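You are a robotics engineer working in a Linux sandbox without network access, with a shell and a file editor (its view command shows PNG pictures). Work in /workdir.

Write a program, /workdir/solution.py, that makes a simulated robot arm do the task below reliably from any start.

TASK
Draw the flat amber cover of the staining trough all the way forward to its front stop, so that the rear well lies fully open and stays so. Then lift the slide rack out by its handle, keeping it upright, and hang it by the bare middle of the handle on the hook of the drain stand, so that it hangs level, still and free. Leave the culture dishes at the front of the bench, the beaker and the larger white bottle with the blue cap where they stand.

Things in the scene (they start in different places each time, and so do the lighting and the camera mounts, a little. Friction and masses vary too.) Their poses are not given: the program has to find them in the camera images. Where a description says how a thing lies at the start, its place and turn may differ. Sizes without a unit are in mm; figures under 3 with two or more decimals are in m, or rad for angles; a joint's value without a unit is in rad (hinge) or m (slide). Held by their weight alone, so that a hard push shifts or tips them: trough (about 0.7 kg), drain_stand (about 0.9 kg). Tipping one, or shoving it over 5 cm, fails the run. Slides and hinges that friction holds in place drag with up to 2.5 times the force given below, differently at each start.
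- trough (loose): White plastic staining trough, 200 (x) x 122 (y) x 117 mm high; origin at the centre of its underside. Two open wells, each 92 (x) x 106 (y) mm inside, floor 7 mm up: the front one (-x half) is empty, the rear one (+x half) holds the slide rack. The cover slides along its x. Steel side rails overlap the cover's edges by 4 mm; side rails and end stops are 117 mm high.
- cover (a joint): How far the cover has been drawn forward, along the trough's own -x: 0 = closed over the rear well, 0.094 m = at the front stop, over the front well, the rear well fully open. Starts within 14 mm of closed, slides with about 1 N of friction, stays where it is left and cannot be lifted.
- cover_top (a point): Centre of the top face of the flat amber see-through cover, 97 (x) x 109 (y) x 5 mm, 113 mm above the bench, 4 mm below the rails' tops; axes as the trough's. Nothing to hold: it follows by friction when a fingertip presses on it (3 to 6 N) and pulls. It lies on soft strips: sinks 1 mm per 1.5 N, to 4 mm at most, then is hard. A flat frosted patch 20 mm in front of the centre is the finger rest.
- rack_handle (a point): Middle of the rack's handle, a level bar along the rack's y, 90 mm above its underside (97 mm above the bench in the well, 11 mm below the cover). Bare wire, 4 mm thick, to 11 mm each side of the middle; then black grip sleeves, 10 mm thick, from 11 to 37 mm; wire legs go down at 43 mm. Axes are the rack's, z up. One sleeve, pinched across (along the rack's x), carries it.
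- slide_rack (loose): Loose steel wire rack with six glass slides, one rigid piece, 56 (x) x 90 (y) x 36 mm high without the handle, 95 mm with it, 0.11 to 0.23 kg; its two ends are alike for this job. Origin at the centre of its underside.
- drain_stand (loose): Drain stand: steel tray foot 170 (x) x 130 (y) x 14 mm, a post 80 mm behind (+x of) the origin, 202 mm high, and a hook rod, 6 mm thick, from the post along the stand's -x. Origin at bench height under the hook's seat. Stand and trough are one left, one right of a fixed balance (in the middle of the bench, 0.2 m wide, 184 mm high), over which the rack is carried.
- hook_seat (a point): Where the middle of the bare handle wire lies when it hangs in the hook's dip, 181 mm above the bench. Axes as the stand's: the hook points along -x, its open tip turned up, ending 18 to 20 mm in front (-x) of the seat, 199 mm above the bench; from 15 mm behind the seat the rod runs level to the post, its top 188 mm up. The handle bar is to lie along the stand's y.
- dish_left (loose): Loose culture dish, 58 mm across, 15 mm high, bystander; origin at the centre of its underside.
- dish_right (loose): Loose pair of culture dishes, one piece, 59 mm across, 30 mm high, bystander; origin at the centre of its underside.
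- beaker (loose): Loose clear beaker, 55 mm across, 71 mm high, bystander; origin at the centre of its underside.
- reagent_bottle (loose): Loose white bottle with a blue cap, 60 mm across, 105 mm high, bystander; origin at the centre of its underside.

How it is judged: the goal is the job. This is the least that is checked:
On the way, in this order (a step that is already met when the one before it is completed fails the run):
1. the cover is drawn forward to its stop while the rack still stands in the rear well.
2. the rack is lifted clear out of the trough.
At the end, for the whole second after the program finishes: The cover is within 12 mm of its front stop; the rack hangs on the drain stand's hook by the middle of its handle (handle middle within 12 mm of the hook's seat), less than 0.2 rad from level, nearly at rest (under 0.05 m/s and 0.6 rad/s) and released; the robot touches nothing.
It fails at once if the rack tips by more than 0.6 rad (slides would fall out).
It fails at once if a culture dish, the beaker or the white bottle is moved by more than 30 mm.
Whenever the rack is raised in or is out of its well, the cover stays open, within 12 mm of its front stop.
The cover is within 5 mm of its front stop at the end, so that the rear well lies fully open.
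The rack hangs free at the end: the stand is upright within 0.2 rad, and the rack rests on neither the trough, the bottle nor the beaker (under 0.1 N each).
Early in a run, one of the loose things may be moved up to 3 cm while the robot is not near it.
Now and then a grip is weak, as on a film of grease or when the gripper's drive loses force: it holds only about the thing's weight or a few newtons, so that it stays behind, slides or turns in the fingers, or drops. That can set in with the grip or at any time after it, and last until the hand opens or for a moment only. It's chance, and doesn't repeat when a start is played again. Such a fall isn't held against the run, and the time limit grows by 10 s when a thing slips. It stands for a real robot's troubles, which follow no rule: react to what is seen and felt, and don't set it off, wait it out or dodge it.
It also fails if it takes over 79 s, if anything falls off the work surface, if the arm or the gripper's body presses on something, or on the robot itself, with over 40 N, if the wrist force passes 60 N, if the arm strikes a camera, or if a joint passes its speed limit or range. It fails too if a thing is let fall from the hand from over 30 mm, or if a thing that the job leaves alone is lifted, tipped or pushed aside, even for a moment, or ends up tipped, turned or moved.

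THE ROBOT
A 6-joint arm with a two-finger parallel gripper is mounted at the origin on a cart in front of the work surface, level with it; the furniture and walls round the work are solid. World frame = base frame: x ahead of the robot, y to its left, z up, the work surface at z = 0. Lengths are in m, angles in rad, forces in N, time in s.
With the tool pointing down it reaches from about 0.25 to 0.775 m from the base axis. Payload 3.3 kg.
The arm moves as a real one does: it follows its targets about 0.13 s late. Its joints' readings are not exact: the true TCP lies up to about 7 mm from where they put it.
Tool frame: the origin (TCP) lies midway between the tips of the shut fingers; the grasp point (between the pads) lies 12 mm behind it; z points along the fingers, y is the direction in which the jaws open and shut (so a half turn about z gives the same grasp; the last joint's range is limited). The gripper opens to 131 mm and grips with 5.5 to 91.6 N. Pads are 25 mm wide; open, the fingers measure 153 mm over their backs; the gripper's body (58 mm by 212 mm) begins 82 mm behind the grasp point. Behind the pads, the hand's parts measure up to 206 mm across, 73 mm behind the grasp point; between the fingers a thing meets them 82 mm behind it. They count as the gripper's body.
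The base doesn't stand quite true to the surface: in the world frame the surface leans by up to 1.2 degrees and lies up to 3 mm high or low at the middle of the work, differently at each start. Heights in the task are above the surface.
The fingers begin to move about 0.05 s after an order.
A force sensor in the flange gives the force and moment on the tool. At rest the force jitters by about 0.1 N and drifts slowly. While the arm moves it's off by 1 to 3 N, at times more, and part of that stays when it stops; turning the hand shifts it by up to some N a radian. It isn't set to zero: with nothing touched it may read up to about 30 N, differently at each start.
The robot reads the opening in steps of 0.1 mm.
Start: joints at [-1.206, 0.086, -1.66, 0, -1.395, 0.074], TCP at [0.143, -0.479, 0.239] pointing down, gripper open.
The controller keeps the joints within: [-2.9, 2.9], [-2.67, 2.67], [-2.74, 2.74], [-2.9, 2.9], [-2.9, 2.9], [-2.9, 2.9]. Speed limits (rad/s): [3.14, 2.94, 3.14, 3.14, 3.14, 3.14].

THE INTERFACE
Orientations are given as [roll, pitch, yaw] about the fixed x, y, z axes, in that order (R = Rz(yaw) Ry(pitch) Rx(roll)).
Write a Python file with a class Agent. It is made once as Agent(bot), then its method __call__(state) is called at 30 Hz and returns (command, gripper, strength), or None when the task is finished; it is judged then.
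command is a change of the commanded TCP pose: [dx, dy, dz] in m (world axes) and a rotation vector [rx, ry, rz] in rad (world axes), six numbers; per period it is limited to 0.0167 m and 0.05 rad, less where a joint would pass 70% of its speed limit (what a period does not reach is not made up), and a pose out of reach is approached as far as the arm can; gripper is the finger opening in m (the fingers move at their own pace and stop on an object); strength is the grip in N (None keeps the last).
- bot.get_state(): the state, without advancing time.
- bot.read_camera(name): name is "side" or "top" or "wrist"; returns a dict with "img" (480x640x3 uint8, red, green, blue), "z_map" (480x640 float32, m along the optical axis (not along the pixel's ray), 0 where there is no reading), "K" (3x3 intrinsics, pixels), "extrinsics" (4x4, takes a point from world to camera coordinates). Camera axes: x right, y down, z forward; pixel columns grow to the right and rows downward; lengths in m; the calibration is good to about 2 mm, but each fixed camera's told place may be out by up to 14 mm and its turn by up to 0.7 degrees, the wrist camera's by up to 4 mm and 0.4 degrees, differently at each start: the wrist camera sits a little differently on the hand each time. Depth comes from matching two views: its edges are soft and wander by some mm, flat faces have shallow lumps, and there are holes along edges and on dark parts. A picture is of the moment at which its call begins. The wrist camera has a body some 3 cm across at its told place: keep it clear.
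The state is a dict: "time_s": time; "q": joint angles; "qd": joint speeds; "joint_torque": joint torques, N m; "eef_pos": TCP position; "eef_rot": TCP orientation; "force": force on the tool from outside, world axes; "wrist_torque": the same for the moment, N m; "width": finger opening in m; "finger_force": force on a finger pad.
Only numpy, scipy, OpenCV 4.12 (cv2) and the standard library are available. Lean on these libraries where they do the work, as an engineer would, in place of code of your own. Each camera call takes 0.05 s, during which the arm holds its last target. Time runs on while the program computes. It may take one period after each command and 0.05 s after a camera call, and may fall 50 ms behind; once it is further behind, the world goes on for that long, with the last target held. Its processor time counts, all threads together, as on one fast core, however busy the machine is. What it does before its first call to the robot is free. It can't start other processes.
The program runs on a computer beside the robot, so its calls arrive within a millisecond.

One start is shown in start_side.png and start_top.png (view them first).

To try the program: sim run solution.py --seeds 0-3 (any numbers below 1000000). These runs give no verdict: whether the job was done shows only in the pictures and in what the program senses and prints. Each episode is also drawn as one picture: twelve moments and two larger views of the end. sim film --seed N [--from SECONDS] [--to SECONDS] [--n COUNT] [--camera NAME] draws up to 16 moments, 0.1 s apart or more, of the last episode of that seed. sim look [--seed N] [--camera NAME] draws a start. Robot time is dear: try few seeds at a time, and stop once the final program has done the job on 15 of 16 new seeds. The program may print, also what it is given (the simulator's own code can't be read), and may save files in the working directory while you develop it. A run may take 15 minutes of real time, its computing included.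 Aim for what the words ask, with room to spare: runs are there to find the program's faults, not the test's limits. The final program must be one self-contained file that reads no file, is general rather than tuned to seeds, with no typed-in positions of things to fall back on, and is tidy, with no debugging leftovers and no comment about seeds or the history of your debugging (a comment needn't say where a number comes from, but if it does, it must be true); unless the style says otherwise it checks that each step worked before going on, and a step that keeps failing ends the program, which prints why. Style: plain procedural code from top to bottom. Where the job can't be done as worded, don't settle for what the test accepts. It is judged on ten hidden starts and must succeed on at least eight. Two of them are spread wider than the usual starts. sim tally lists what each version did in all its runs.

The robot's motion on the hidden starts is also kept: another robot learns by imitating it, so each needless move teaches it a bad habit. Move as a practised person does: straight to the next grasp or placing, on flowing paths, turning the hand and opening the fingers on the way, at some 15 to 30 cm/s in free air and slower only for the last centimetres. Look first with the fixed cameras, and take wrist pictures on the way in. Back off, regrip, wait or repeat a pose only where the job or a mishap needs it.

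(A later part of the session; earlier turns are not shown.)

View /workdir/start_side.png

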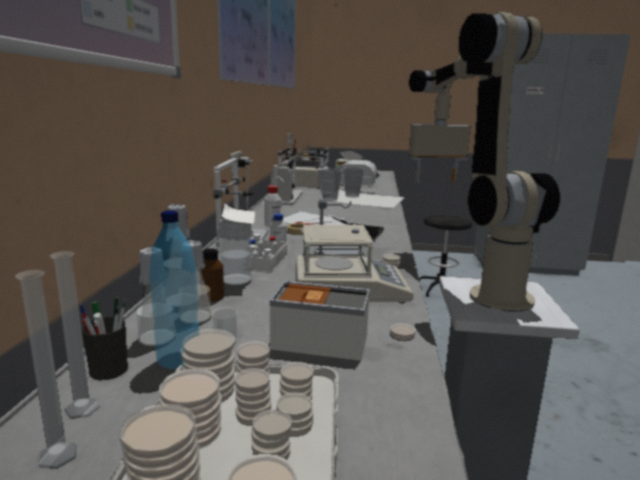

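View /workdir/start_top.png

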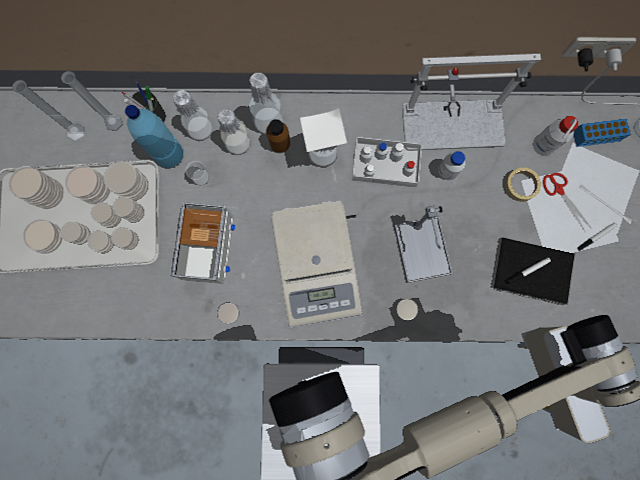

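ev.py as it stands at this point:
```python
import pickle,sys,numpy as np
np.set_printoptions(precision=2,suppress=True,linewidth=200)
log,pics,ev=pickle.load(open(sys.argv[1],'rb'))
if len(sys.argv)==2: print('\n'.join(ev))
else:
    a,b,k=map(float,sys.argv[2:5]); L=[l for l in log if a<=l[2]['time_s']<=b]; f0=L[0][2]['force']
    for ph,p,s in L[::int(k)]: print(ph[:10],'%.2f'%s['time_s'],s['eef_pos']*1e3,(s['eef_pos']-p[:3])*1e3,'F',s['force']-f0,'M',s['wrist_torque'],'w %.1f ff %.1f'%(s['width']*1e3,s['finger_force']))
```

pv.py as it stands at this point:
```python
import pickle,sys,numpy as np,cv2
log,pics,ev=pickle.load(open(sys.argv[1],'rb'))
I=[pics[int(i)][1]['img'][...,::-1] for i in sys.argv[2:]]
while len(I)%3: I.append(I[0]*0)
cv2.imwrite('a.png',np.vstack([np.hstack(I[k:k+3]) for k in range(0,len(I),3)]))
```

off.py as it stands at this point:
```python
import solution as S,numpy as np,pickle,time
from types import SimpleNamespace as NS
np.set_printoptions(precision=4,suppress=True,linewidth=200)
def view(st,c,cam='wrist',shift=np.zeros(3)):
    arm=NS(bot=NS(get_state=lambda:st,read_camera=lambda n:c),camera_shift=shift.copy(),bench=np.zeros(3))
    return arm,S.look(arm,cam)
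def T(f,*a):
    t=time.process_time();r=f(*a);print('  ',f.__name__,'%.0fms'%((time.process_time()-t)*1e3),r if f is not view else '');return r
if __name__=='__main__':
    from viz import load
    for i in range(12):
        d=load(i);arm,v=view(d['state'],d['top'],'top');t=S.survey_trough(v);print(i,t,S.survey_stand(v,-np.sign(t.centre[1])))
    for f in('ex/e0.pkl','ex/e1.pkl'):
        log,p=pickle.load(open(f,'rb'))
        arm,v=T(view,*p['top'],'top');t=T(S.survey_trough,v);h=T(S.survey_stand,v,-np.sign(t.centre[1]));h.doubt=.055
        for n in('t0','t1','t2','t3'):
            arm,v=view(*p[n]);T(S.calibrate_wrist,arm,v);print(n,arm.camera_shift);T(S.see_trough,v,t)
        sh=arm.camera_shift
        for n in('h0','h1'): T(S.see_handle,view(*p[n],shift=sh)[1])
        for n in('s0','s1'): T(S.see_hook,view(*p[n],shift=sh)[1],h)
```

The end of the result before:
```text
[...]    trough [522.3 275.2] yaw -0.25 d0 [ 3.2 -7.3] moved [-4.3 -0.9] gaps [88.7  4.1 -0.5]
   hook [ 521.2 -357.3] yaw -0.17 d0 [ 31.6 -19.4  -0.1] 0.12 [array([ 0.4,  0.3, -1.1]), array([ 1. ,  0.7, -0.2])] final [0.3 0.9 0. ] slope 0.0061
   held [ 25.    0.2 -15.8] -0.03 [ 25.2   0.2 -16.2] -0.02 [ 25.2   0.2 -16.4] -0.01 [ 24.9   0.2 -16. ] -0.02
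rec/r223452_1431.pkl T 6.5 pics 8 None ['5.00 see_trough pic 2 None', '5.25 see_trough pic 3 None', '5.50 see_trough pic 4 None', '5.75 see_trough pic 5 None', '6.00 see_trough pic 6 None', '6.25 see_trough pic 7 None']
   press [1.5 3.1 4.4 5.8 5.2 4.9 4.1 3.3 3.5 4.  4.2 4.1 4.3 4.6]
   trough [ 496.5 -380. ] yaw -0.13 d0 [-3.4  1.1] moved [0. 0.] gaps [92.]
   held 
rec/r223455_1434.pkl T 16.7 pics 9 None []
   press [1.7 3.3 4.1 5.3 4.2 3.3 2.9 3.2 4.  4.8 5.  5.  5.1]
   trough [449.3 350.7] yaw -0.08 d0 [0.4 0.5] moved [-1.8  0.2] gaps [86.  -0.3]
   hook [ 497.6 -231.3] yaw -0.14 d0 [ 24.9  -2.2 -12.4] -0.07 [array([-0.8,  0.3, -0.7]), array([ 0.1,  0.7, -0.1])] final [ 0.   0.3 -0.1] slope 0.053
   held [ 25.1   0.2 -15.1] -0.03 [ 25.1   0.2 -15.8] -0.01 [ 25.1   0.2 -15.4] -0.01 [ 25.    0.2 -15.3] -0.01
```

```bash
cd /workdir; python3 ev.py rec/*1402.pkl 4.7 9.5 3;python3 ev.py rec/*1401.pkl 3 7.5 3; python3 pv.py rec/*1431.pkl 1 2 3; cat > t.py <<'E'
from off import *
import cv2,glob
log,p,ev=pickle.load(open(glob.glob('rec/*1431.pkl')[0],'rb'))
arm,v=view(*p[2]); a=S.amber(v); print(np.percentile(v.hsv[250:350,150:330].reshape(-1,3),[5,50,95],axis=0), v.bench, np.nanpercentile(v.height[a],[5,50,95]))
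h=cv2.applyColorMap(np.clip(np.nan_to_num(v.height+.02)/0.16*255,0,255).astype('u1'),cv2.COLORMAP_TURBO)
cv2.imwrite('a.png',np.vstack([cv2.imread('a.png')[:,:1280],np.hstack([h,np.dstack([a*255]*3).astype('u1')])]))
E
python3 t.py; sim film --seed 4 --camera top --from 0 --to 8 --n 4
```

View /workdir/a.png

```text
creep_down 4.70 [546.71 262.46 111.42] [ 0.22 -0.01  3.6 ] F [0. 0. 0.] M [0.01 0.25 0.07] w 0.4 ff 0.0
pull 4.80 [546.66 262.43 109.6 ] [ 0.23 -0.05  1.54] F [-0.06 -0.23  2.23] M [0.02 0.26 0.08] w 0.4 ff 1.0
pull 4.90 [546.65 262.43 108.92] [ 1.17 -0.3   0.15] F [0.02 0.19 2.62] M [0.04 0.26 0.07] w 0.4 ff 1.4
pull 5.00 [546.57 262.37 108.67] [ 3.95 -1.09 -0.71] F [2.01 1.4  3.42] M [ 0.25 -0.22  0.08] w 0.4 ff 1.6
pull 5.10 [545.37 261.74 107.54] [ 7.97 -3.06 -1.85] F [3.31 3.12 4.17] M [ 0.5  -0.38  0.07] w 0.4 ff 2.4
pull 5.20 [541.19 261.72 107.41] [11.04 -4.95 -2.13] F [3.29 1.5  3.99] M [ 0.36 -0.39  0.07] w 0.4 ff 2.5
pull 5.30 [534.35 263.57 108.3 ] [12.53 -5.23 -1.32] F [2.79 0.55 3.69] M [ 0.02 -0.32  0.09] w 0.4 ff 1.9
pull 5.40 [525.76 265.94 109.01] [12.41 -5.04 -0.58] F [ 1.7  -1.63  2.42] M [-0.37 -0.19  0.09] w 0.4 ff 1.5
pull 5.50 [517.05 268.57 109.41] [12.15 -4.58  0.11] F [ 2.07 -1.71  2.02] M [-0.38 -0.16  0.1 ] w 0.4 ff 1.3
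pull 5.60 [508.78 271.43 109.63] [12.35 -3.89  0.77] F [ 2.66 -0.35  2.15] M [-0.21 -0.2   0.1 ] w 0.4 ff 1.3
pull 5.70 [500.43 273.95 109.47] [12.46 -3.54  1.04] F [ 2.74 -2.    3.67] M [-0.35 -0.2   0.1 ] w 0.4 ff 1.5
pull 5.80 [491.96 276.16 109.09] [12.45 -3.5   1.06] F [ 2.47 -1.68  4.11] M [-0.39 -0.18  0.09] w 0.4 ff 1.8
pull 5.90 [483.57 278.36 108.74] [12.17 -3.39  0.99] F [ 1.34 -2.44  4.05] M [-0.43 -0.15  0.1 ] w 0.4 ff 2.1
pull 6.00 [475.33 280.5  108.47] [10.58 -2.95  0.64] F [ 1.75 -2.54  4.13] M [-0.44 -0.14  0.09] w 0.4 ff 2.4
pull 6.10 [467.97 282.42 108.46] [ 7.65 -2.17  0.57] F [ 1.5  -1.31  4.52] M [-0.42 -0.13  0.1 ] w 0.4 ff 2.5
pull 6.20 [462.47 283.86 108.57] [ 4.3  -1.28  0.67] F [ 1.73 -1.18  4.77] M [-0.43 -0.09  0.09] w 0.4 ff 2.4
pull 6.30 [459.27 284.7  108.58] [ 1.61 -0.57  0.7 ] F [ 1.13 -2.08  4.94] M [-0.43 -0.07  0.09] w 0.4 ff 2.5
pull 6.40 [458.07 285.02 108.46] [ 0.41 -0.26  0.6 ] F [ 1.54 -2.52  5.31] M [-0.46 -0.07  0.1 ] w 0.4 ff 2.5
draw_cover 6.50 [457.87 285.06 108.34] [ 0.21 -0.21  0.44] F [ 1.51 -2.13  5.08] M [-0.46 -0.07  0.09] w 0.4 ff 2.6
draw_cover 6.65 [457.87 285.06 108.33] [ 0.22 -0.21 -1.86] F [ 1.56 -2.28  5.41] M [-0.47 -0.06  0.09] w 0.4 ff 2.6
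draw_cover 6.75 [457.93 285.12 108.73] [ 0.27 -0.16 -7.1 ] F [-0.35 -3.01  4.25] M [-0.64  0.3   0.08] w 0.4 ff 2.3
draw_cover 6.85 [457.29 284.76 111.05] [-0.37 -0.51 -8.48] F [1.3  1.   0.15] M [ 0.13 -0.01  0.09] w 0.4 ff 0.6
draw_cover 6.95 [456.   284.04 115.56] [-1.8  -1.18 -4.08] F [0.1  0.37 0.37] M [-0.02  0.27  0.08] w 0.4 ff 0.0
draw_cover 7.05 [457.17 284.89 118.83] [-1.2  -0.12  0.05] F [-0.24  0.18  0.18] M [0.01 0.24 0.09] w 0.4 ff 0.0
draw_cover 7.15 [457.73 285.29 119.56] [-1.69  0.66  2.35] F [-0.13 -0.32 -0.43] M [0.   0.24 0.08] w 0.4 ff 0.0
draw_cover 7.25 [458.04 285.52 119.87] [-2.67  1.36  4.59] F [-0.25 -0.07 -0.34] M [-0.01  0.26  0.08] w 0.4 ff 0.0
draw_cover 7.35 [458.28 285.46 118.94] [-3.6   1.72  5.41] F [ 0.01  0.17 -0.05] M [0.03 0.24 0.08] w 0.4 ff 0.0
draw_cover 7.45 [459.56 284.76 116.27] [-3.06  1.29  3.85] F [-0.6   0.2  -0.37] M [0.01 0.25 0.09] w 0.4 ff 0.0
creep_down 7.55 [461.03 283.96 113.87] [-1.85  0.58  2.38] F [-0.22  0.13 -0.05] M [0.01 0.24 0.08] w 0.4 ff 0.0
creep_down 7.65 [462.03 283.44 112.56] [-0.87  0.07  2.87] F [-0.46  0.59 -0.26] M [0.   0.26 0.08] w 0.4 ff 0.0
draw_cover 7.75 [462.99 283.58 111.59] [0.09 0.21 2.87] F [-0.85 -0.09  0.29] M [-0.04  0.4   0.08] w 0.4 ff 0.4
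pull 7.85 [463.55 283.78 110.71] [0.84 0.36 1.75] F [-1.58 -0.39  1.58] M [-0.14  0.62  0.07] w 0.4 ff 1.0
pull 7.95 [463.67 283.84 110.5 ] [2.11 0.12 0.83] F [-1.94 -0.35  1.88] M [-0.2   0.68  0.07] w 0.4 ff 1.1
pull 8.05 [463.6  283.79 110.37] [ 4.13 -0.48  0.42] F [-0.2   0.25  2.25] M [0.   0.32 0.07] w 0.4 ff 1.2
pull 8.15 [463.13 283.45 109.43] [ 5.76 -1.37 -0.35] F [2.78 0.98 3.45] M [ 0.3  -0.33  0.08] w 0.4 ff 1.9
pull 8.25 [460.61 283.14 109.2 ] [ 4.39 -1.98 -0.44] F [2.82 1.63 4.11] M [ 0.26 -0.28  0.08] w 0.4 ff 2.0
pull 8.35 [458.11 283.66 109.56] [ 2.09 -1.5   0.12] F [1.96 1.4  3.28] M [ 0.16 -0.23  0.08] w 0.4 ff 1.8
pull 8.45 [456.96 283.97 109.78] [ 0.93 -1.2   0.55] F [ 2.45 -0.27  2.93] M [-0.15 -0.35  0.09] w 0.4 ff 1.6
reach_well 8.60 [456.4  284.33 109.55] [ 0.37 -0.84  0.25] F [ 2.4  -1.54  2.9 ] M [-0.33 -0.28  0.09] w 0.4 ff 1.8
reach_well 8.70 [456.26 284.49 109.48] [ 0.24 -0.68 -3.52] F [ 2.58 -1.49  3.04] M [-0.36 -0.26  0.11] w 0.4 ff 1.9
reach_well 8.80 [456.28 284.7  110.35] [  0.25  -0.47 -11.54] F [ 1.68 -1.12  1.5 ] M [-0.33  0.02  0.09] w 0.4 ff 1.2
reach_well 8.90 [454.03 283.43 114.7 ] [ -2.16  -1.73 -17.89] F [ 0.01  0.88 -1.65] M [-0.01  0.28  0.07] w 0.4 ff 0.0
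reach_well 9.00 [454.38 283.76 125.35] [ -4.26  -1.28 -14.54] F [ 0.1  -0.15 -1.42] M [0.   0.26 0.08] w 11.5 ff 0.0
reach_well 9.10 [456.94 285.61 136.6 ] [-9.09  0.93 -5.4 ] F [-0.01 -0.6   1.37] M [-0.01  0.27  0.08] w 27.2 ff 0.0
reach_well 9.20 [462.03 287.19 143.92] [-17.35   3.15   1.89] F [-2.1   0.89  1.27] M [0.02 0.33 0.09] w 29.6 ff 0.0
reach_well 9.30 [472.73 286.66 146.29] [-24.98   3.5    4.26] F [-0.66  0.25  0.06] M [0.   0.35 0.08] w 29.9 ff 0.0
reach_well 9.40 [488.36 285.38 145.53] [-30.07   3.23   3.5 ] F [-1.71  0.75 -0.54] M [0.01 0.32 0.09] w 29.9 ff 0.0
reach_well 9.50 [507.73 284.32 145.05] [-30.97   3.15   3.02] F [-0.71 -0.4  -0.61] M [0.01 0.29 0.1 ] w 29.9 ff 0.0
creep_down 3.00 [ 425.52 -278.05  108.66] [ 0.28 -0.37  3.42] F [0. 0. 0.] M [-0.02 -0.04  0.03] w 0.4 ff 0.0
creep_down 3.10 [ 425.39 -277.98  106.68] [ 0.15 -0.3   3.24] F [-0.41 -0.08  0.05] M [-0.02 -0.03  0.03] w 0.4 ff 0.0
creep_down 3.20 [ 425.34 -277.95  104.8 ] [ 0.1  -0.27  3.17] F [0.28 0.02 0.19] M [-0.02 -0.03  0.02] w 0.4 ff 0.0
pull 3.30 [ 425.35 -277.95  103.05] [ 0.12 -0.27  1.9 ] F [0.19 0.24 1.95] M [ 0.08 -0.01  0.03] w 0.4 ff 0.9
pull 3.40 [ 425.36 -277.95  102.01] [ 0.67 -0.24  0.32] F [-0.04  0.57  3.09] M [ 0.14 -0.04  0.04] w 0.4 ff 1.6
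pull 3.50 [ 425.32 -277.93  101.84] [ 2.9  -0.1  -0.53] F [1.12 0.03 3.73] M [ 0.03 -0.31  0.01] w 0.4 ff 1.8
pull 3.60 [ 424.57 -277.55  101.11] [ 6.83  0.52 -1.24] F [ 1.93 -1.63  4.91] M [-0.37 -0.5   0.  ] w 0.4 ff 2.3
pull 3.70 [ 421.26 -276.51  100.76] [10.55  1.93 -1.48] F [ 3.03 -1.2   4.63] M [-0.29 -0.55  0.01] w 0.4 ff 2.5
pull 3.80 [ 415.   -276.73  101.23] [12.87  2.15 -0.84] F [3.34 1.46 3.87] M [ 0.11 -0.54  0.02] w 0.4 ff 2.0
pull 3.90 [ 406.46 -277.35  101.61] [13.28  1.99 -0.17] F [2.81 1.55 3.61] M [ 0.28 -0.49  0.02] w 0.4 ff 1.7
pull 4.00 [ 397.48 -278.41  101.84] [13.24  1.4   0.5 ] F [2.87 0.2  3.34] M [ 0.19 -0.49  0.03] w 0.4 ff 1.4
pull 4.10 [ 388.5  -279.4   101.83] [13.2   0.86  1.2 ] F [2.35 0.35 3.1 ] M [ 0.08 -0.46  0.03] w 0.4 ff 1.3
pull 4.20 [ 379.6  -280.17  101.39] [13.26  0.55  1.49] F [4.13 1.14 2.83] M [ 0.19 -0.52  0.02] w 0.4 ff 1.5
pull 4.30 [ 370.61 -280.66  100.72] [13.07  0.53  1.49] F [3.   1.31 4.06] M [ 0.28 -0.5   0.02] w 0.4 ff 1.9
pull 4.40 [ 361.76 -281.13  100.06] [11.9   0.46  1.43] F [2.57 1.55 4.77] M [ 0.36 -0.49  0.03] w 0.4 ff 2.2
pull 4.50 [ 353.56 -281.55   99.5 ] [9.21 0.32 1.04] F [1.72 2.15 5.04] M [ 0.39 -0.46  0.03] w 0.4 ff 2.5
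pull 4.60 [ 347.   -281.89   99.19] [5.68 0.14 0.76] F [1.92 2.1  5.64] M [ 0.41 -0.44  0.03] w 0.4 ff 2.6
pull 4.70 [ 342.7  -282.11   99.12] [ 2.37 -0.03  0.7 ] F [1.9  2.26 5.73] M [ 0.41 -0.41  0.03] w 0.4 ff 2.6
pull 4.80 [ 340.62 -282.22   99.11] [ 0.36 -0.14  0.68] F [1.64 2.21 4.68] M [ 0.45 -0.4   0.03] w 0.4 ff 2.6
pull 4.90 [ 340.04 -282.26   99.07] [-0.22 -0.18  0.63] F [1.56 2.49 5.32] M [ 0.47 -0.41  0.04] w 0.4 ff 2.6
draw_cover 5.05 [ 339.99 -282.27   99.04] [-0.27 -0.19 -0.46] F [1.83 2.49 5.29] M [ 0.49 -0.41  0.03] w 0.4 ff 2.7
draw_cover 5.15 [ 340.   -282.29   99.18] [-0.25 -0.22 -5.25] F [0.73 2.34 4.73] M [ 0.48 -0.15  0.04] w 0.4 ff 2.5
draw_cover 5.25 [ 339.81 -282.2   100.74] [-0.44 -0.12 -8.63] F [ 2.21 -1.99  2.01] M [-0.36 -0.45  0.  ] w 0.4 ff 1.3
draw_cover 5.35 [ 338.17 -281.04  104.81] [-2.13  1.04 -5.59] F [ 0.36  0.6  -0.32] M [0.02 0.02 0.03] w 0.4 ff 0.0
draw_cover 5.45 [ 339.27 -281.81  108.91] [-1.33  0.24 -1.31] F [0.67 0.03 0.48] M [-0.02 -0.05  0.02] w 0.4 ff 0.0
draw_cover 5.55 [ 340.05 -282.35  110.28] [-1.21 -0.36  0.45] F [ 0.57 -0.02 -0.61] M [-0.01 -0.04  0.03] w 0.4 ff 0.0
draw_cover 5.65 [ 340.48 -282.65  110.76] [-1.69 -0.75  1.48] F [ 0.46  0.37 -0.3 ] M [-0.   -0.03  0.03] w 0.4 ff 0.0
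draw_cover 5.75 [ 341.14 -283.11  111.34] [-1.95 -1.29  2.6 ] F [0.52 0.47 0.2 ] M [-0.02 -0.03  0.03] w 0.4 ff 0.0
draw_cover 5.85 [ 341.65 -283.32  111.04] [-2.09 -1.56  2.71] F [ 0.12  0.11 -0.16] M [-0.02 -0.03  0.03] w 0.4 ff 0.0
draw_cover 5.95 [ 342.16 -282.73  109.91] [-1.89 -1.    1.75] F [ 0.28  0.2  -0.2 ] M [-0.01 -0.04  0.03] w 0.4 ff 0.0
creep_down 6.05 [ 342.57 -282.04  108.99] [-1.52 -0.31  2.63] F [-0.05  0.11  0.26] M [-0.   -0.04  0.03] w 0.4 ff 0.0
creep_down 6.15 [ 343.34 -281.95  108.07] [-0.75 -0.22  3.52] F [-0.2   0.27 -0.04] M [-0.01 -0.03  0.03] w 0.4 ff 0.0
creep_down 6.25 [ 344.64 -282.53  106.99] [ 0.55 -0.8   4.23] F [-0.35  0.42  0.52] M [-0.02 -0.03  0.03] w 0.4 ff 0.0
creep_down 6.35 [ 345.71 -283.12  105.85] [ 1.62 -1.39  4.89] F [0.14 0.76 0.1 ] M [-0.02 -0.05  0.03] w 0.4 ff 0.0
creep_down 6.45 [ 345.69 -283.03  103.84] [ 1.6  -1.3   4.69] F [ 0.2  -0.04  0.45] M [-0.02 -0.03  0.03] w 0.4 ff 0.0
pull 6.55 [ 345.2  -282.67  101.41] [ 1.12 -0.94  1.9 ] F [ 1.14 -0.34  2.23] M [-0.16 -0.32  0.  ] w 0.4 ff 1.1
pull 6.65 [ 345.15 -282.63  100.57] [ 1.64 -0.86  0.53] F [ 1.76 -0.74  3.89] M [-0.27 -0.41  0.01] w 0.4 ff 1.6
pull 6.75 [ 344.97 -282.5   100.41] [ 3.43 -0.63 -0.29] F [ 2.35 -0.66  4.35] M [-0.29 -0.46  0.  ] w 0.4 ff 1.8
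pull 6.85 [ 343.94 -281.79   99.58] [ 5.29  0.23 -1.09] F [ 1.85 -1.36  4.5 ] M [-0.33 -0.47 -0.01] w 0.4 ff 2.4
pull 6.95 [ 341.83 -281.16   99.46] [ 5.59  1.   -1.11] F [ 2.12 -0.79  4.38] M [-0.27 -0.49  0.01] w 0.4 ff 2.4
pull 7.05 [ 338.88 -281.35   99.95] [ 3.64  0.86 -0.45] F [2.38 0.96 4.15] M [ 0.22 -0.44  0.02] w 0.4 ff 2.0
pull 7.15 [ 336.72 -281.72  100.28] [1.56 0.5  0.08] F [2.05 0.35 2.75] M [ 0.07 -0.37  0.02] w 0.4 ff 1.7
pull 7.25 [ 335.96 -282.16  100.43] [0.79 0.06 0.59] F [2.58 0.89 3.01] M [ 0.19 -0.44  0.03] w 0.4 ff 1.6
reach_well 7.40 [ 335.61 -282.42  100.36] [ 0.45 -0.2  -0.41] F [2.35 0.89 2.98] M [ 0.19 -0.49  0.03] w 0.4 ff 1.7
reach_well 7.50 [ 335.27 -282.35  100.44] [ 0.11 -0.13 -5.84] F [ 3.26 -0.71  2.8 ] M [-0.14 -0.58  0.01] w 0.4 ff 1.6
[[  8.   4.  64.]
 [ 13. 133. 166.]
 [120. 185. 236.]] [-0.0104  0.0681  0.0226] [0.1037 0.1056 0.1097]
picture: /workdir/pics/part_0_4.png
```

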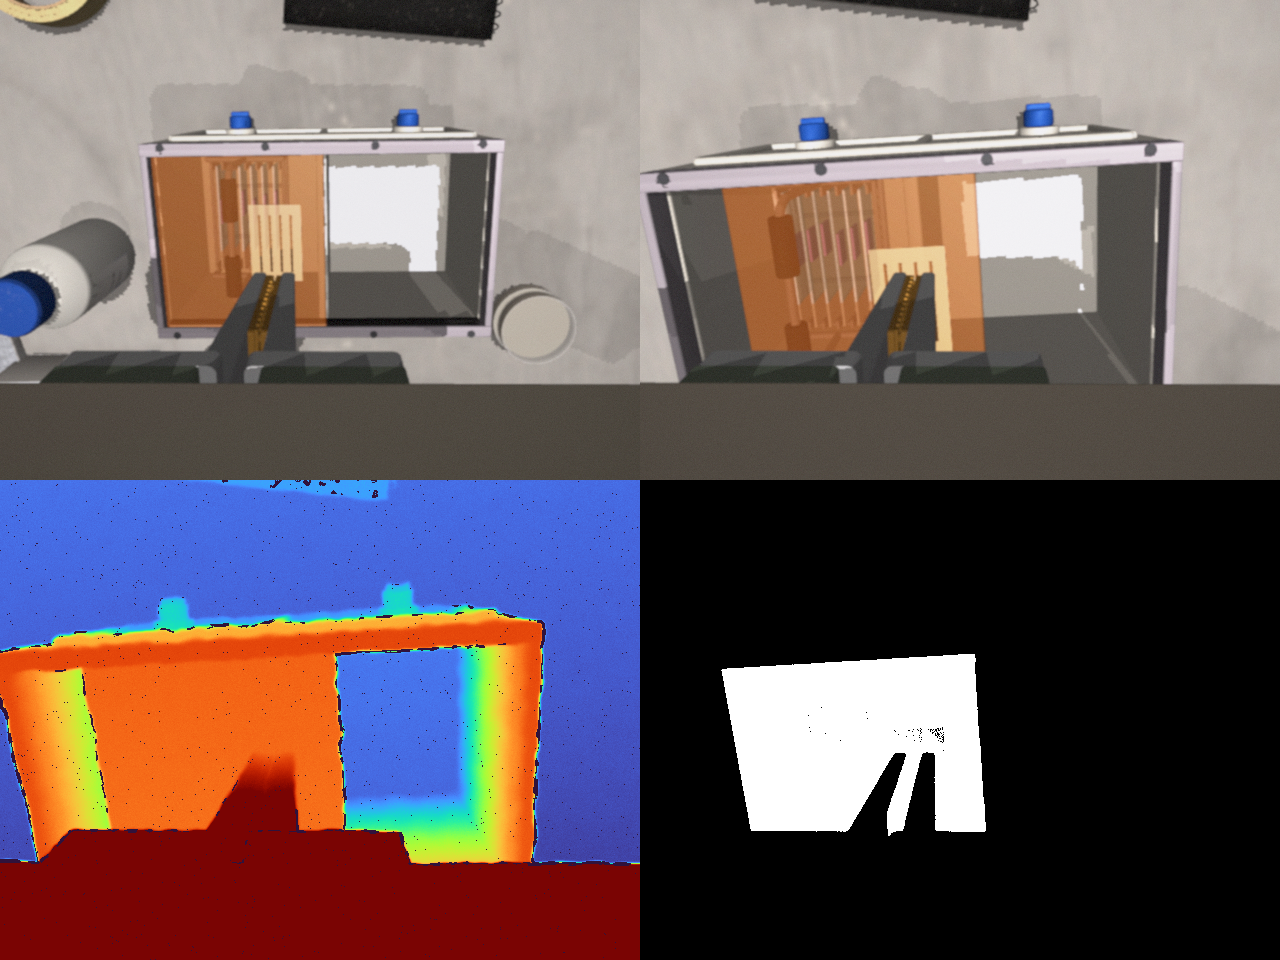

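```bash
cd /workdir; python3 ev.py rec/*1431.pkl 3.0 5.1 2; cat > mom.py <<'E'
import pickle,sys,numpy as np
np.set_printoptions(precision=1,suppress=True,linewidth=220)
for f in sys.argv[1:]:
    log=pickle.load(open(f,'rb'))[0]
    i=next(k for k,l in enumerate(log) if l[0]=='pull'); j=i
    while log[j][0]=='pull': j+=1
    M0=np.median([l[2]['wrist_torque'] for l in log[i-10:i-3]],0);F0=np.median([l[2]['force'] for l in log[i-10:i-3]],0)
    y=log[i][1][3];ex=np.array([np.cos(y),np.sin(y),0]);ey=np.array([-ex[1],ex[0],0])
    L=log[i:j:3];M=np.array([l[2]['wrist_torque']-M0 for l in L]);F=np.array([l[2]['force']-F0 for l in L]);P=np.array([l[2]['eef_pos'] for l in L])
    print(f);print(' along M',-M@ey/.21);print(' along F',F@ex);print(' lat   M',M@ex/.21);print(' press  ',np.array([2*l[2]['finger_force'] for l in L]));print(' v      ',np.gradient(-P@ex)*1e4);print(' y      ',(P-P[0])@ey*1e3)
E
python3 mom.py rec/*
```

View /workdir/pics/part_0_4.png

```text
creep_down 3.00 [ 518.07 -382.46  105.15] [ 0.27 -0.33  3.59] F [0. 0. 0.] M [-0.45 -0.14 -0.32] w 0.4 ff 0.0
creep_down 3.07 [ 518.02 -382.43  103.88] [ 0.22 -0.3   3.53] F [-0.45  0.41 -0.22] M [-0.45 -0.14 -0.31] w 0.4 ff 0.0
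creep_down 3.13 [ 517.96 -382.4   102.56] [ 0.17 -0.27  3.4 ] F [-0.73  0.32  0.05] M [-0.45 -0.13 -0.3 ] w 0.4 ff 0.0
draw_cover 3.20 [ 517.93 -382.37  101.25] [ 0.13 -0.24  2.65] F [-0.1   0.07  1.17] M [-0.45 -0.13 -0.32] w 0.4 ff 0.3
pull 3.27 [ 517.92 -382.36  100.14] [ 0.19 -0.24  1.53] F [-0.91  1.07  2.31] M [-0.36 -0.11 -0.32] w 0.4 ff 1.1
pull 3.33 [ 517.92 -382.36   99.52] [ 0.66 -0.3   0.45] F [-0.82  0.95  3.07] M [-0.3  -0.11 -0.32] w 0.4 ff 1.5
pull 3.40 [ 517.9  -382.35   99.37] [ 1.87 -0.45 -0.18] F [-0.3   0.75  3.2 ] M [-0.35 -0.2  -0.32] w 0.4 ff 1.6
pull 3.47 [ 517.85 -382.31   99.03] [ 4.03 -0.7  -0.89] F [ 1.45 -0.28  3.51] M [-0.59 -0.65 -0.33] w 0.4 ff 1.9
pull 3.53 [ 517.22 -381.93   98.12] [ 6.71 -0.76 -1.82] F [ 2.05 -1.68  4.38] M [-0.86 -0.66 -0.34] w 0.4 ff 2.6
pull 3.60 [ 515.45 -380.77   97.58] [ 9.28 -0.18 -2.47] F [ 1.66 -1.09  5.18] M [-0.83 -0.68 -0.34] w 0.4 ff 2.9
pull 3.67 [ 512.95 -379.45   97.67] [11.94  0.46 -2.49] F [ 2.64 -0.38  4.57] M [-0.71 -0.73 -0.33] w 0.4 ff 2.8
pull 3.73 [ 509.25 -378.46   97.93] [13.9   0.7  -2.34] F [3.44 0.04 4.21] M [-0.64 -0.73 -0.33] w 0.4 ff 2.7
pull 3.80 [ 504.48 -377.62   98.12] [14.93  0.77 -2.24] F [ 3.02 -0.82  4.38] M [-0.59 -0.75 -0.34] w 0.4 ff 2.6
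pull 3.87 [ 499.02 -376.81   98.26] [15.25  0.81 -2.17] F [ 3.33 -0.24  3.7 ] M [-0.55 -0.75 -0.33] w 0.4 ff 2.5
pull 3.93 [ 493.23 -376.03   98.41] [15.26  0.82 -1.95] F [ 2.12 -0.74  4.73] M [-0.49 -0.75 -0.33] w 0.4 ff 2.4
pull 4.00 [ 487.06 -375.49   98.73] [14.88  0.6  -1.41] F [3.62 0.94 3.89] M [-0.44 -0.75 -0.34] w 0.4 ff 2.2
pull 4.07 [ 480.72 -375.22   99.14] [14.34  0.11 -0.73] F [2.95 0.76 4.03] M [-0.44 -0.72 -0.33] w 0.4 ff 1.9
pull 4.13 [ 474.46 -375.03   99.45] [13.87 -0.47 -0.12] F [1.73 1.19 2.45] M [-0.48 -0.7  -0.33] w 0.4 ff 1.7
pull 4.20 [ 468.29 -374.77   99.59] [13.49 -0.98  0.33] F [1.99 0.14 3.26] M [-0.49 -0.65 -0.33] w 0.4 ff 1.6
pull 4.27 [ 462.21 -374.36   99.56] [13.2  -1.34  0.6 ] F [2.2  0.99 3.15] M [-0.48 -0.66 -0.34] w 0.4 ff 1.7
pull 4.33 [ 456.28 -373.88   99.44] [13.04 -1.62  0.79] F [2.78 0.54 4.16] M [-0.5  -0.69 -0.32] w 0.4 ff 1.8
pull 4.40 [ 450.44 -373.3    99.29] [12.66 -1.76  0.72] F [3.12 0.32 3.9 ] M [-0.5  -0.68 -0.34] w 0.4 ff 1.9
pull 4.47 [ 444.69 -372.64   99.15] [11.7  -1.74  0.58] F [1.82 1.7  3.87] M [-0.49 -0.66 -0.32] w 0.4 ff 2.0
pull 4.53 [ 439.18 -371.94   99.09] [10.02 -1.55  0.54] F [1.01 0.   3.9 ] M [-0.51 -0.63 -0.33] w 0.4 ff 2.1
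pull 4.60 [ 434.25 -371.29   99.13] [ 7.85 -1.26  0.61] F [2.28 0.39 3.69] M [-0.51 -0.62 -0.35] w 0.4 ff 2.1
pull 4.67 [ 430.23 -370.77   99.19] [ 5.53 -0.96  0.72] F [2.33 0.62 3.33] M [-0.5  -0.63 -0.33] w 0.4 ff 2.1
pull 4.73 [ 427.26 -370.39   99.21] [ 3.38 -0.7   0.8 ] F [1.82 1.14 3.88] M [-0.5  -0.61 -0.33] w 0.4 ff 2.1
pull 4.80 [ 425.38 -370.17   99.17] [ 1.71 -0.5   0.83] F [1.69 0.3  3.07] M [-0.52 -0.62 -0.33] w 0.4 ff 2.1
pull 4.87 [ 424.42 -370.06   99.06] [ 0.76 -0.39  0.79] F [1.63 0.44 3.85] M [-0.49 -0.64 -0.32] w 0.4 ff 2.2
pull 4.93 [ 424.09 -370.03   98.92] [ 0.43 -0.36  0.7 ] F [1.97 0.36 4.03] M [-0.5  -0.67 -0.32] w 0.4 ff 2.3
draw_cover 5.00 [ 424.06 -370.02   98.83] [ 0.4  -0.35  0.63] F [2.17 0.37 4.22] M [-0.49 -0.68 -0.33] w 0.4 ff 2.3
rec/r223423_1398.pkl
 along M [0.6 1.2 2.3 2.5 2.5 2.7 2.7 2.6 2.6 2.6 2.5 2.5 2.4 2.2 2.1 2.2]
 along F [0.8 1.8 2.8 3.6 2.4 3.  3.  2.8 3.7 2.8 3.2 3.5 3.  2.7 2.4 2.2]
 lat   M [-0.6 -1.2 -1.  -1.6 -1.3 -0.8 -0.9 -0.8 -0.2  0.6  0.7  0.5  0.9  1.   1.3  1.5]
 press   [2.  3.  3.2 4.8 5.5 5.  4.8 4.1 3.3 3.3 3.7 4.2 4.6 4.9 5.  5.1]
 v       [ 0.3  1.   9.4 29.2 49.7 67.6 82.6 89.1 89.5 88.7 86.8 81.1 67.4 45.7 23.3 13. ]
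 y       [0.  0.  0.  0.3 0.8 0.9 0.9 1.  1.  1.  1.  0.8 0.7 0.7 0.7 0.7]
rec/r223423_1399.pkl
 along M [-0.5 -0.9 -0.1  2.7  3.   3.   3.   3.   2.9  2.9  2.9  2.9  2.9  2.8  2.6  2.5  2.5  2.5]
 along F [-0.3 -0.5 -0.1  2.8  2.8  3.8  3.9  3.3  2.2  2.2  3.1  3.8  2.7  2.9  3.3  2.2  3.3  3.2]
 lat   M [ 0.   0.3  1.1  3.1  2.5  2.2  1.3 -0.7 -1.3 -1.4 -1.9 -1.6 -1.8 -1.9 -2.  -2.2 -2.4 -2.5]
 press   [1.6 3.1 3.4 4.6 5.4 4.8 4.2 3.5 3.  2.9 3.4 3.8 4.3 4.6 4.6 4.6 4.8 5. ]
 v       [-0.   0.1  1.1 15.  43.4 70.1 88.8 95.1 91.9 89.7 88.8 87.8 84.7 73.3 53.3 30.1 11.4  4. ]
 y       [ 0.   0.  -0.  -0.3 -1.6 -1.8 -1.8 -1.7 -1.6 -0.9 -0.7 -0.3 -0.3 -0.2 -0.2 -0.2 -0.2 -0.2]
rec/r223423_1401.pkl
 along M [-0.1  0.1  1.4  2.1  2.4  2.5  2.3  2.2  2.1  2.4  2.3  2.3  2.1  2.   1.9  1.9  1.9]
 along F [ 0.2 -0.   1.1  1.8  2.9  3.4  2.9  2.8  2.3  4.2  3.   2.6  1.8  2.   2.   1.7  1.7]
 lat   M [ 0.4  0.8  0.1 -1.8 -1.4  0.5  1.3  0.8  0.3  0.8  1.3  1.7  1.8  1.9  1.9  2.1  2.2]
 press   [1.9 3.3 3.5 4.6 4.9 4.1 3.3 2.8 2.6 3.  3.7 4.4 5.  5.3 5.3 5.2 5.3]
 v       [-0.1  0.1  3.8 19.9 47.6 74.1 87.9 90.2 89.7 89.6 89.3 85.4 73.9 54.4 32.  13.3  5.8]
 y       [ 0.  -0.   0.   0.4  1.7  1.8  1.6  1.   0.5  0.1  0.1  0.1  0.1  0.1  0.1  0.1  0.1]
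rec/r223423_1402.pkl
 along M [-0.1 -0.1  0.8  2.3  2.5  2.5  2.5  2.3  2.3  2.4  2.4  2.4  2.4  2.3  2.1  2.   2.   2. ]
 along F [0.3 0.2 0.6 2.1 3.2 3.7 1.4 2.1 2.7 3.  2.7 2.7 3.  2.8 2.1 2.  1.8 2.2]
 lat   M [-0.   0.   0.8  2.8  2.4  1.3 -0.7 -1.5 -0.6 -0.7 -1.2 -1.5 -1.7 -1.6 -1.7 -1.7 -1.8 -1.8]
 press   [1.2 2.7 3.  4.3 5.2 4.2 3.2 2.8 2.5 2.7 3.4 4.  4.6 4.9 4.9 4.9 5.  5.2]
 v       [ 0.1  0.2  2.4 16.8 45.4 73.3 88.4 89.9 87.4 87.3 87.3 86.5 83.2 72.2 52.6 29.8 11.4  4.2]
 y       [ 0.  -0.  -0.1 -0.5 -1.9 -2.  -1.9 -1.6 -0.9 -0.4 -0.3 -0.3 -0.3 -0.2 -0.2 -0.2 -0.2 -0.2]
rec/r223452_1431.pkl
 along M [-0.1 -0.2  1.   2.7  2.9  2.9  2.9  2.9  2.9  2.7  2.4  2.6  2.7  2.4  2.3  2.3  2.4  2.5]
 along F [-0.1 -0.9  0.2  2.3  2.2  3.5  3.3  2.2  3.8  1.6  2.5  2.7  3.1  1.1  2.7  1.7  1.9  2. ]
 lat   M [ 0.2  0.7  0.2 -1.6 -1.2 -0.5 -0.2  0.2  0.4  0.2  0.   0.1  0.1 -0.   0.   0.   0.1  0.1]
 press   [1.5 3.  3.4 5.1 5.8 5.4 5.1 4.8 4.1 3.4 3.3 3.6 4.  4.2 4.1 4.1 4.3 4.6]
 v       [ 0.1  0.2  3.7 19.1 41.8 63.9 81.  90.1 93.7 93.  90.9 88.7 86.  77.8 60.1 36.9 16.   7.1]
 y       [ 0.   0.   0.   0.3  1.8  2.7  3.   3.   2.5  1.6  0.8  0.3  0.1 -0.  -0.  -0.  -0.1 -0.1]
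rec/r223455_1434.pkl
 along M [-0.5 -1.  -0.2  1.6  1.9  1.9  2.   1.8  1.8  1.8  1.8  1.8  1.7  1.6  1.5  1.4  1.4]
 along F [-0.8 -1.  -0.1  2.   2.6  1.1  2.2  2.   1.4  1.9  1.8  1.7  1.8  1.4  1.3  1.7  1.7]
 lat   M [-0.1  0.   0.7  2.8  2.4  1.7 -0.1 -2.1 -2.  -1.9 -2.1 -2.2 -2.3 -2.1 -2.1 -2.1 -2.1]
 press   [1.7 3.1 3.4 4.6 5.3 4.5 3.7 3.1 2.9 3.1 3.6 4.2 4.8 5.  5.  5.  5.1]
 v       [ 0.1  0.2  1.9 16.6 45.1 72.3 88.6 91.1 87.9 86.9 87.2 86.2 80.7 66.4 45.1 23.3 13.2]
 y       [ 0.  -0.  -0.  -0.4 -1.6 -1.7 -1.6 -1.5 -1.2 -0.6 -0.3 -0.2 -0.1 -0.1 -0.  -0.  -0. ]
```

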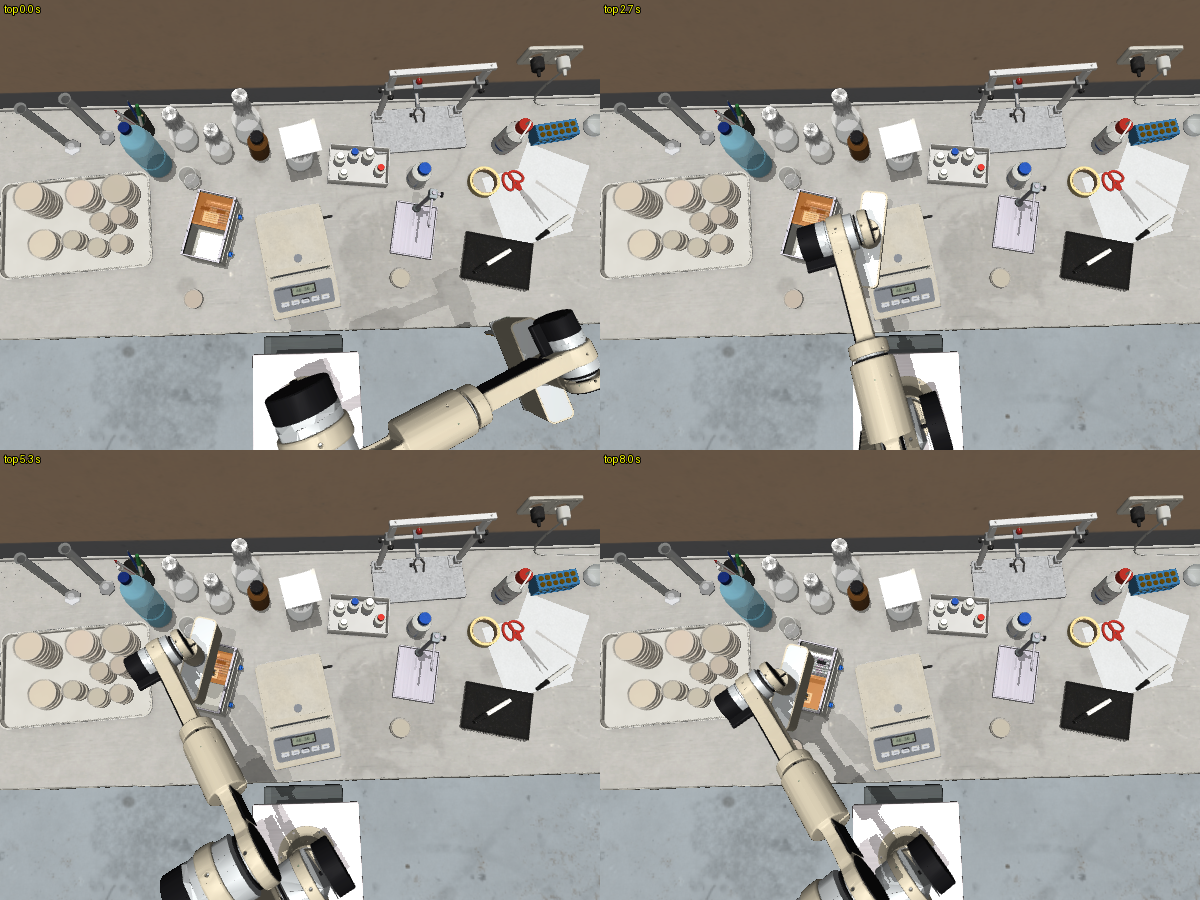

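```bash
cd /workdir; cat > t.py <<'E'
from off import *
import cv2,glob,re
from scipy import ndimage
I=[]
for f in sorted(glob.glob('rec/*')):
    log,p,ev=pickle.load(open(f,'rb'))
    hk=[e for e in ev if 'see_hook' in e and '{' in e]
    if not hk: continue
    h=np.array([float(x) for x in re.findall(r'-?\d+\.\d*',hk[-1].split('{')[1])])
    arm,v=view(*p[0][:3]); post=h[:3]+.08*S.axes(h[3])[0]; post[2]=.2
    c=p[0][1];q=c['K']@(c['extrinsics']@np.r_[post,1])[:3];u,w=(q[:2]/q[2]).astype(int)
    print(f,post,v.bench)
    m=(v.height>.182)&(np.linalg.norm(v.points[...,:2]-post[:2],axis=-1)<.06); print('  ',m.sum(),np.median(v.points[m],0),np.percentile(v.height[m],[50,90]),(v.points[m].max(0)))
    im=c['img'][w-20:w+50,u-25:u+25,::-1].copy();im[20,25]=(0,0,255)
    hh=cv2.applyColorMap(np.clip(np.nan_to_num(v.height)/0.22*255,0,255).astype('u1'),cv2.COLORMAP_TURBO)[w-20:w+50,u-25:u+25]
    I.append(cv2.resize(np.vstack([im,hh]),None,fx=6,fy=6,interpolation=0))
    print('  ',[view(*x)[1].bench for x in p[1:]])
cv2.imwrite('a.png',np.hstack(I))
E
python3 t.py
```

View /workdir/a.png

```text
rec/r223423_1398.pkl [0.6204 0.3187 0.2   ] [-0.017   0.0079  0.0026]
   47 [0.5878 0.3443 0.1866] [0.1914 0.1959] [0.6001 0.354  0.1937]
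   [array([-0.0269,  0.0099,  0.0154]), array([-0.0269,  0.0094,  0.0147]), array([-0.0274,  0.0089,  0.015 ]), array([-0.0358,  0.0271,  0.027 ]), array([-0.0276, -0.0059,  0.0131]), array([-0.0269, -0.0061,  0.0133]), array([-0.0276, -0.0061,  0.014 ]), array([-0.0277, -0.006 ,  0.0141])]
rec/r223423_1399.pkl [ 0.6016 -0.2511  0.2   ] [0.0076 0.0172 0.007 ]
   34 [ 0.5931 -0.2616  0.1985] [0.1916 0.1953] [ 0.6031 -0.2565  0.2036]
   [array([-0.0123,  0.0086,  0.005 ]), array([-0.0114,  0.0066,  0.0039]), array([-0.0113,  0.0066,  0.0039]), array([-0.0122,  0.007 ,  0.0049]), array([-0.0128,  0.0092,  0.0053]), array([-0.0089,  0.0049,  0.0008]), array([-0.0109,  0.0224,  0.0037]), array([-0.0109,  0.0223,  0.0046]), array([-0.0107,  0.0224,  0.0047])]
rec/r223423_1401.pkl [0.5075 0.2813 0.2   ] [ 0.0142 -0.002   0.0003]
   47 [0.4856 0.2834 0.1992] [0.1925 0.1971] [0.4959 0.2942 0.2079]
   [array([ 0.0105,  0.0165, -0.0058]), array([ 0.0117,  0.0191, -0.0059]), array([ 0.0125,  0.0209, -0.0055]), array([ 0.0106,  0.0161, -0.0063]), array([ 0.01  ,  0.0152, -0.006 ]), array([ 0.0103, -0.0005, -0.0077]), array([ 0.0116, -0.0011, -0.0079]), array([ 0.012 , -0.002 , -0.0074]), array([ 0.0108, -0.001 , -0.007 ]), array([ 0.0109, -0.0003, -0.0071])]
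rec/r223423_1402.pkl [ 0.6001 -0.3706  0.2   ] [-0.0146 -0.0018  0.0035]
   47 [ 0.5664 -0.3604  0.1878] [0.1919 0.1972] [ 0.5776 -0.3519  0.1958]
   [array([-0.0236, -0.0075,  0.0097]), array([-0.0229, -0.0087,  0.0092]), array([-0.0229, -0.0084,  0.0092]), array([-0.0232, -0.0078,  0.0095]), array([-0.0234, -0.0071,  0.0101]), array([-0.0195, -0.0062,  0.0057]), array([-0.0215,  0.0068,  0.0101]), array([-0.0218,  0.0065,  0.0108]), array([-0.0218,  0.0067,  0.0109])]
rec/r223455_1434.pkl [ 0.5768 -0.2426  0.2   ] [-0.0109 -0.0026  0.0178]
   40 [ 0.5525 -0.2345  0.2012] [0.1888 0.1941] [ 0.5653 -0.2292  0.2102]
   [array([-0.0243, -0.0021,  0.0162]), array([-0.0236, -0.0032,  0.0158]), array([-0.0238, -0.0017,  0.0159]), array([-0.0246, -0.0023,  0.0169]), array([-0.018 , -0.0121,  0.0095]), array([-0.0243,  0.012 ,  0.0159]), array([-0.0248,  0.0119,  0.0167]), array([-0.0238,  0.013 ,  0.0166])]
```

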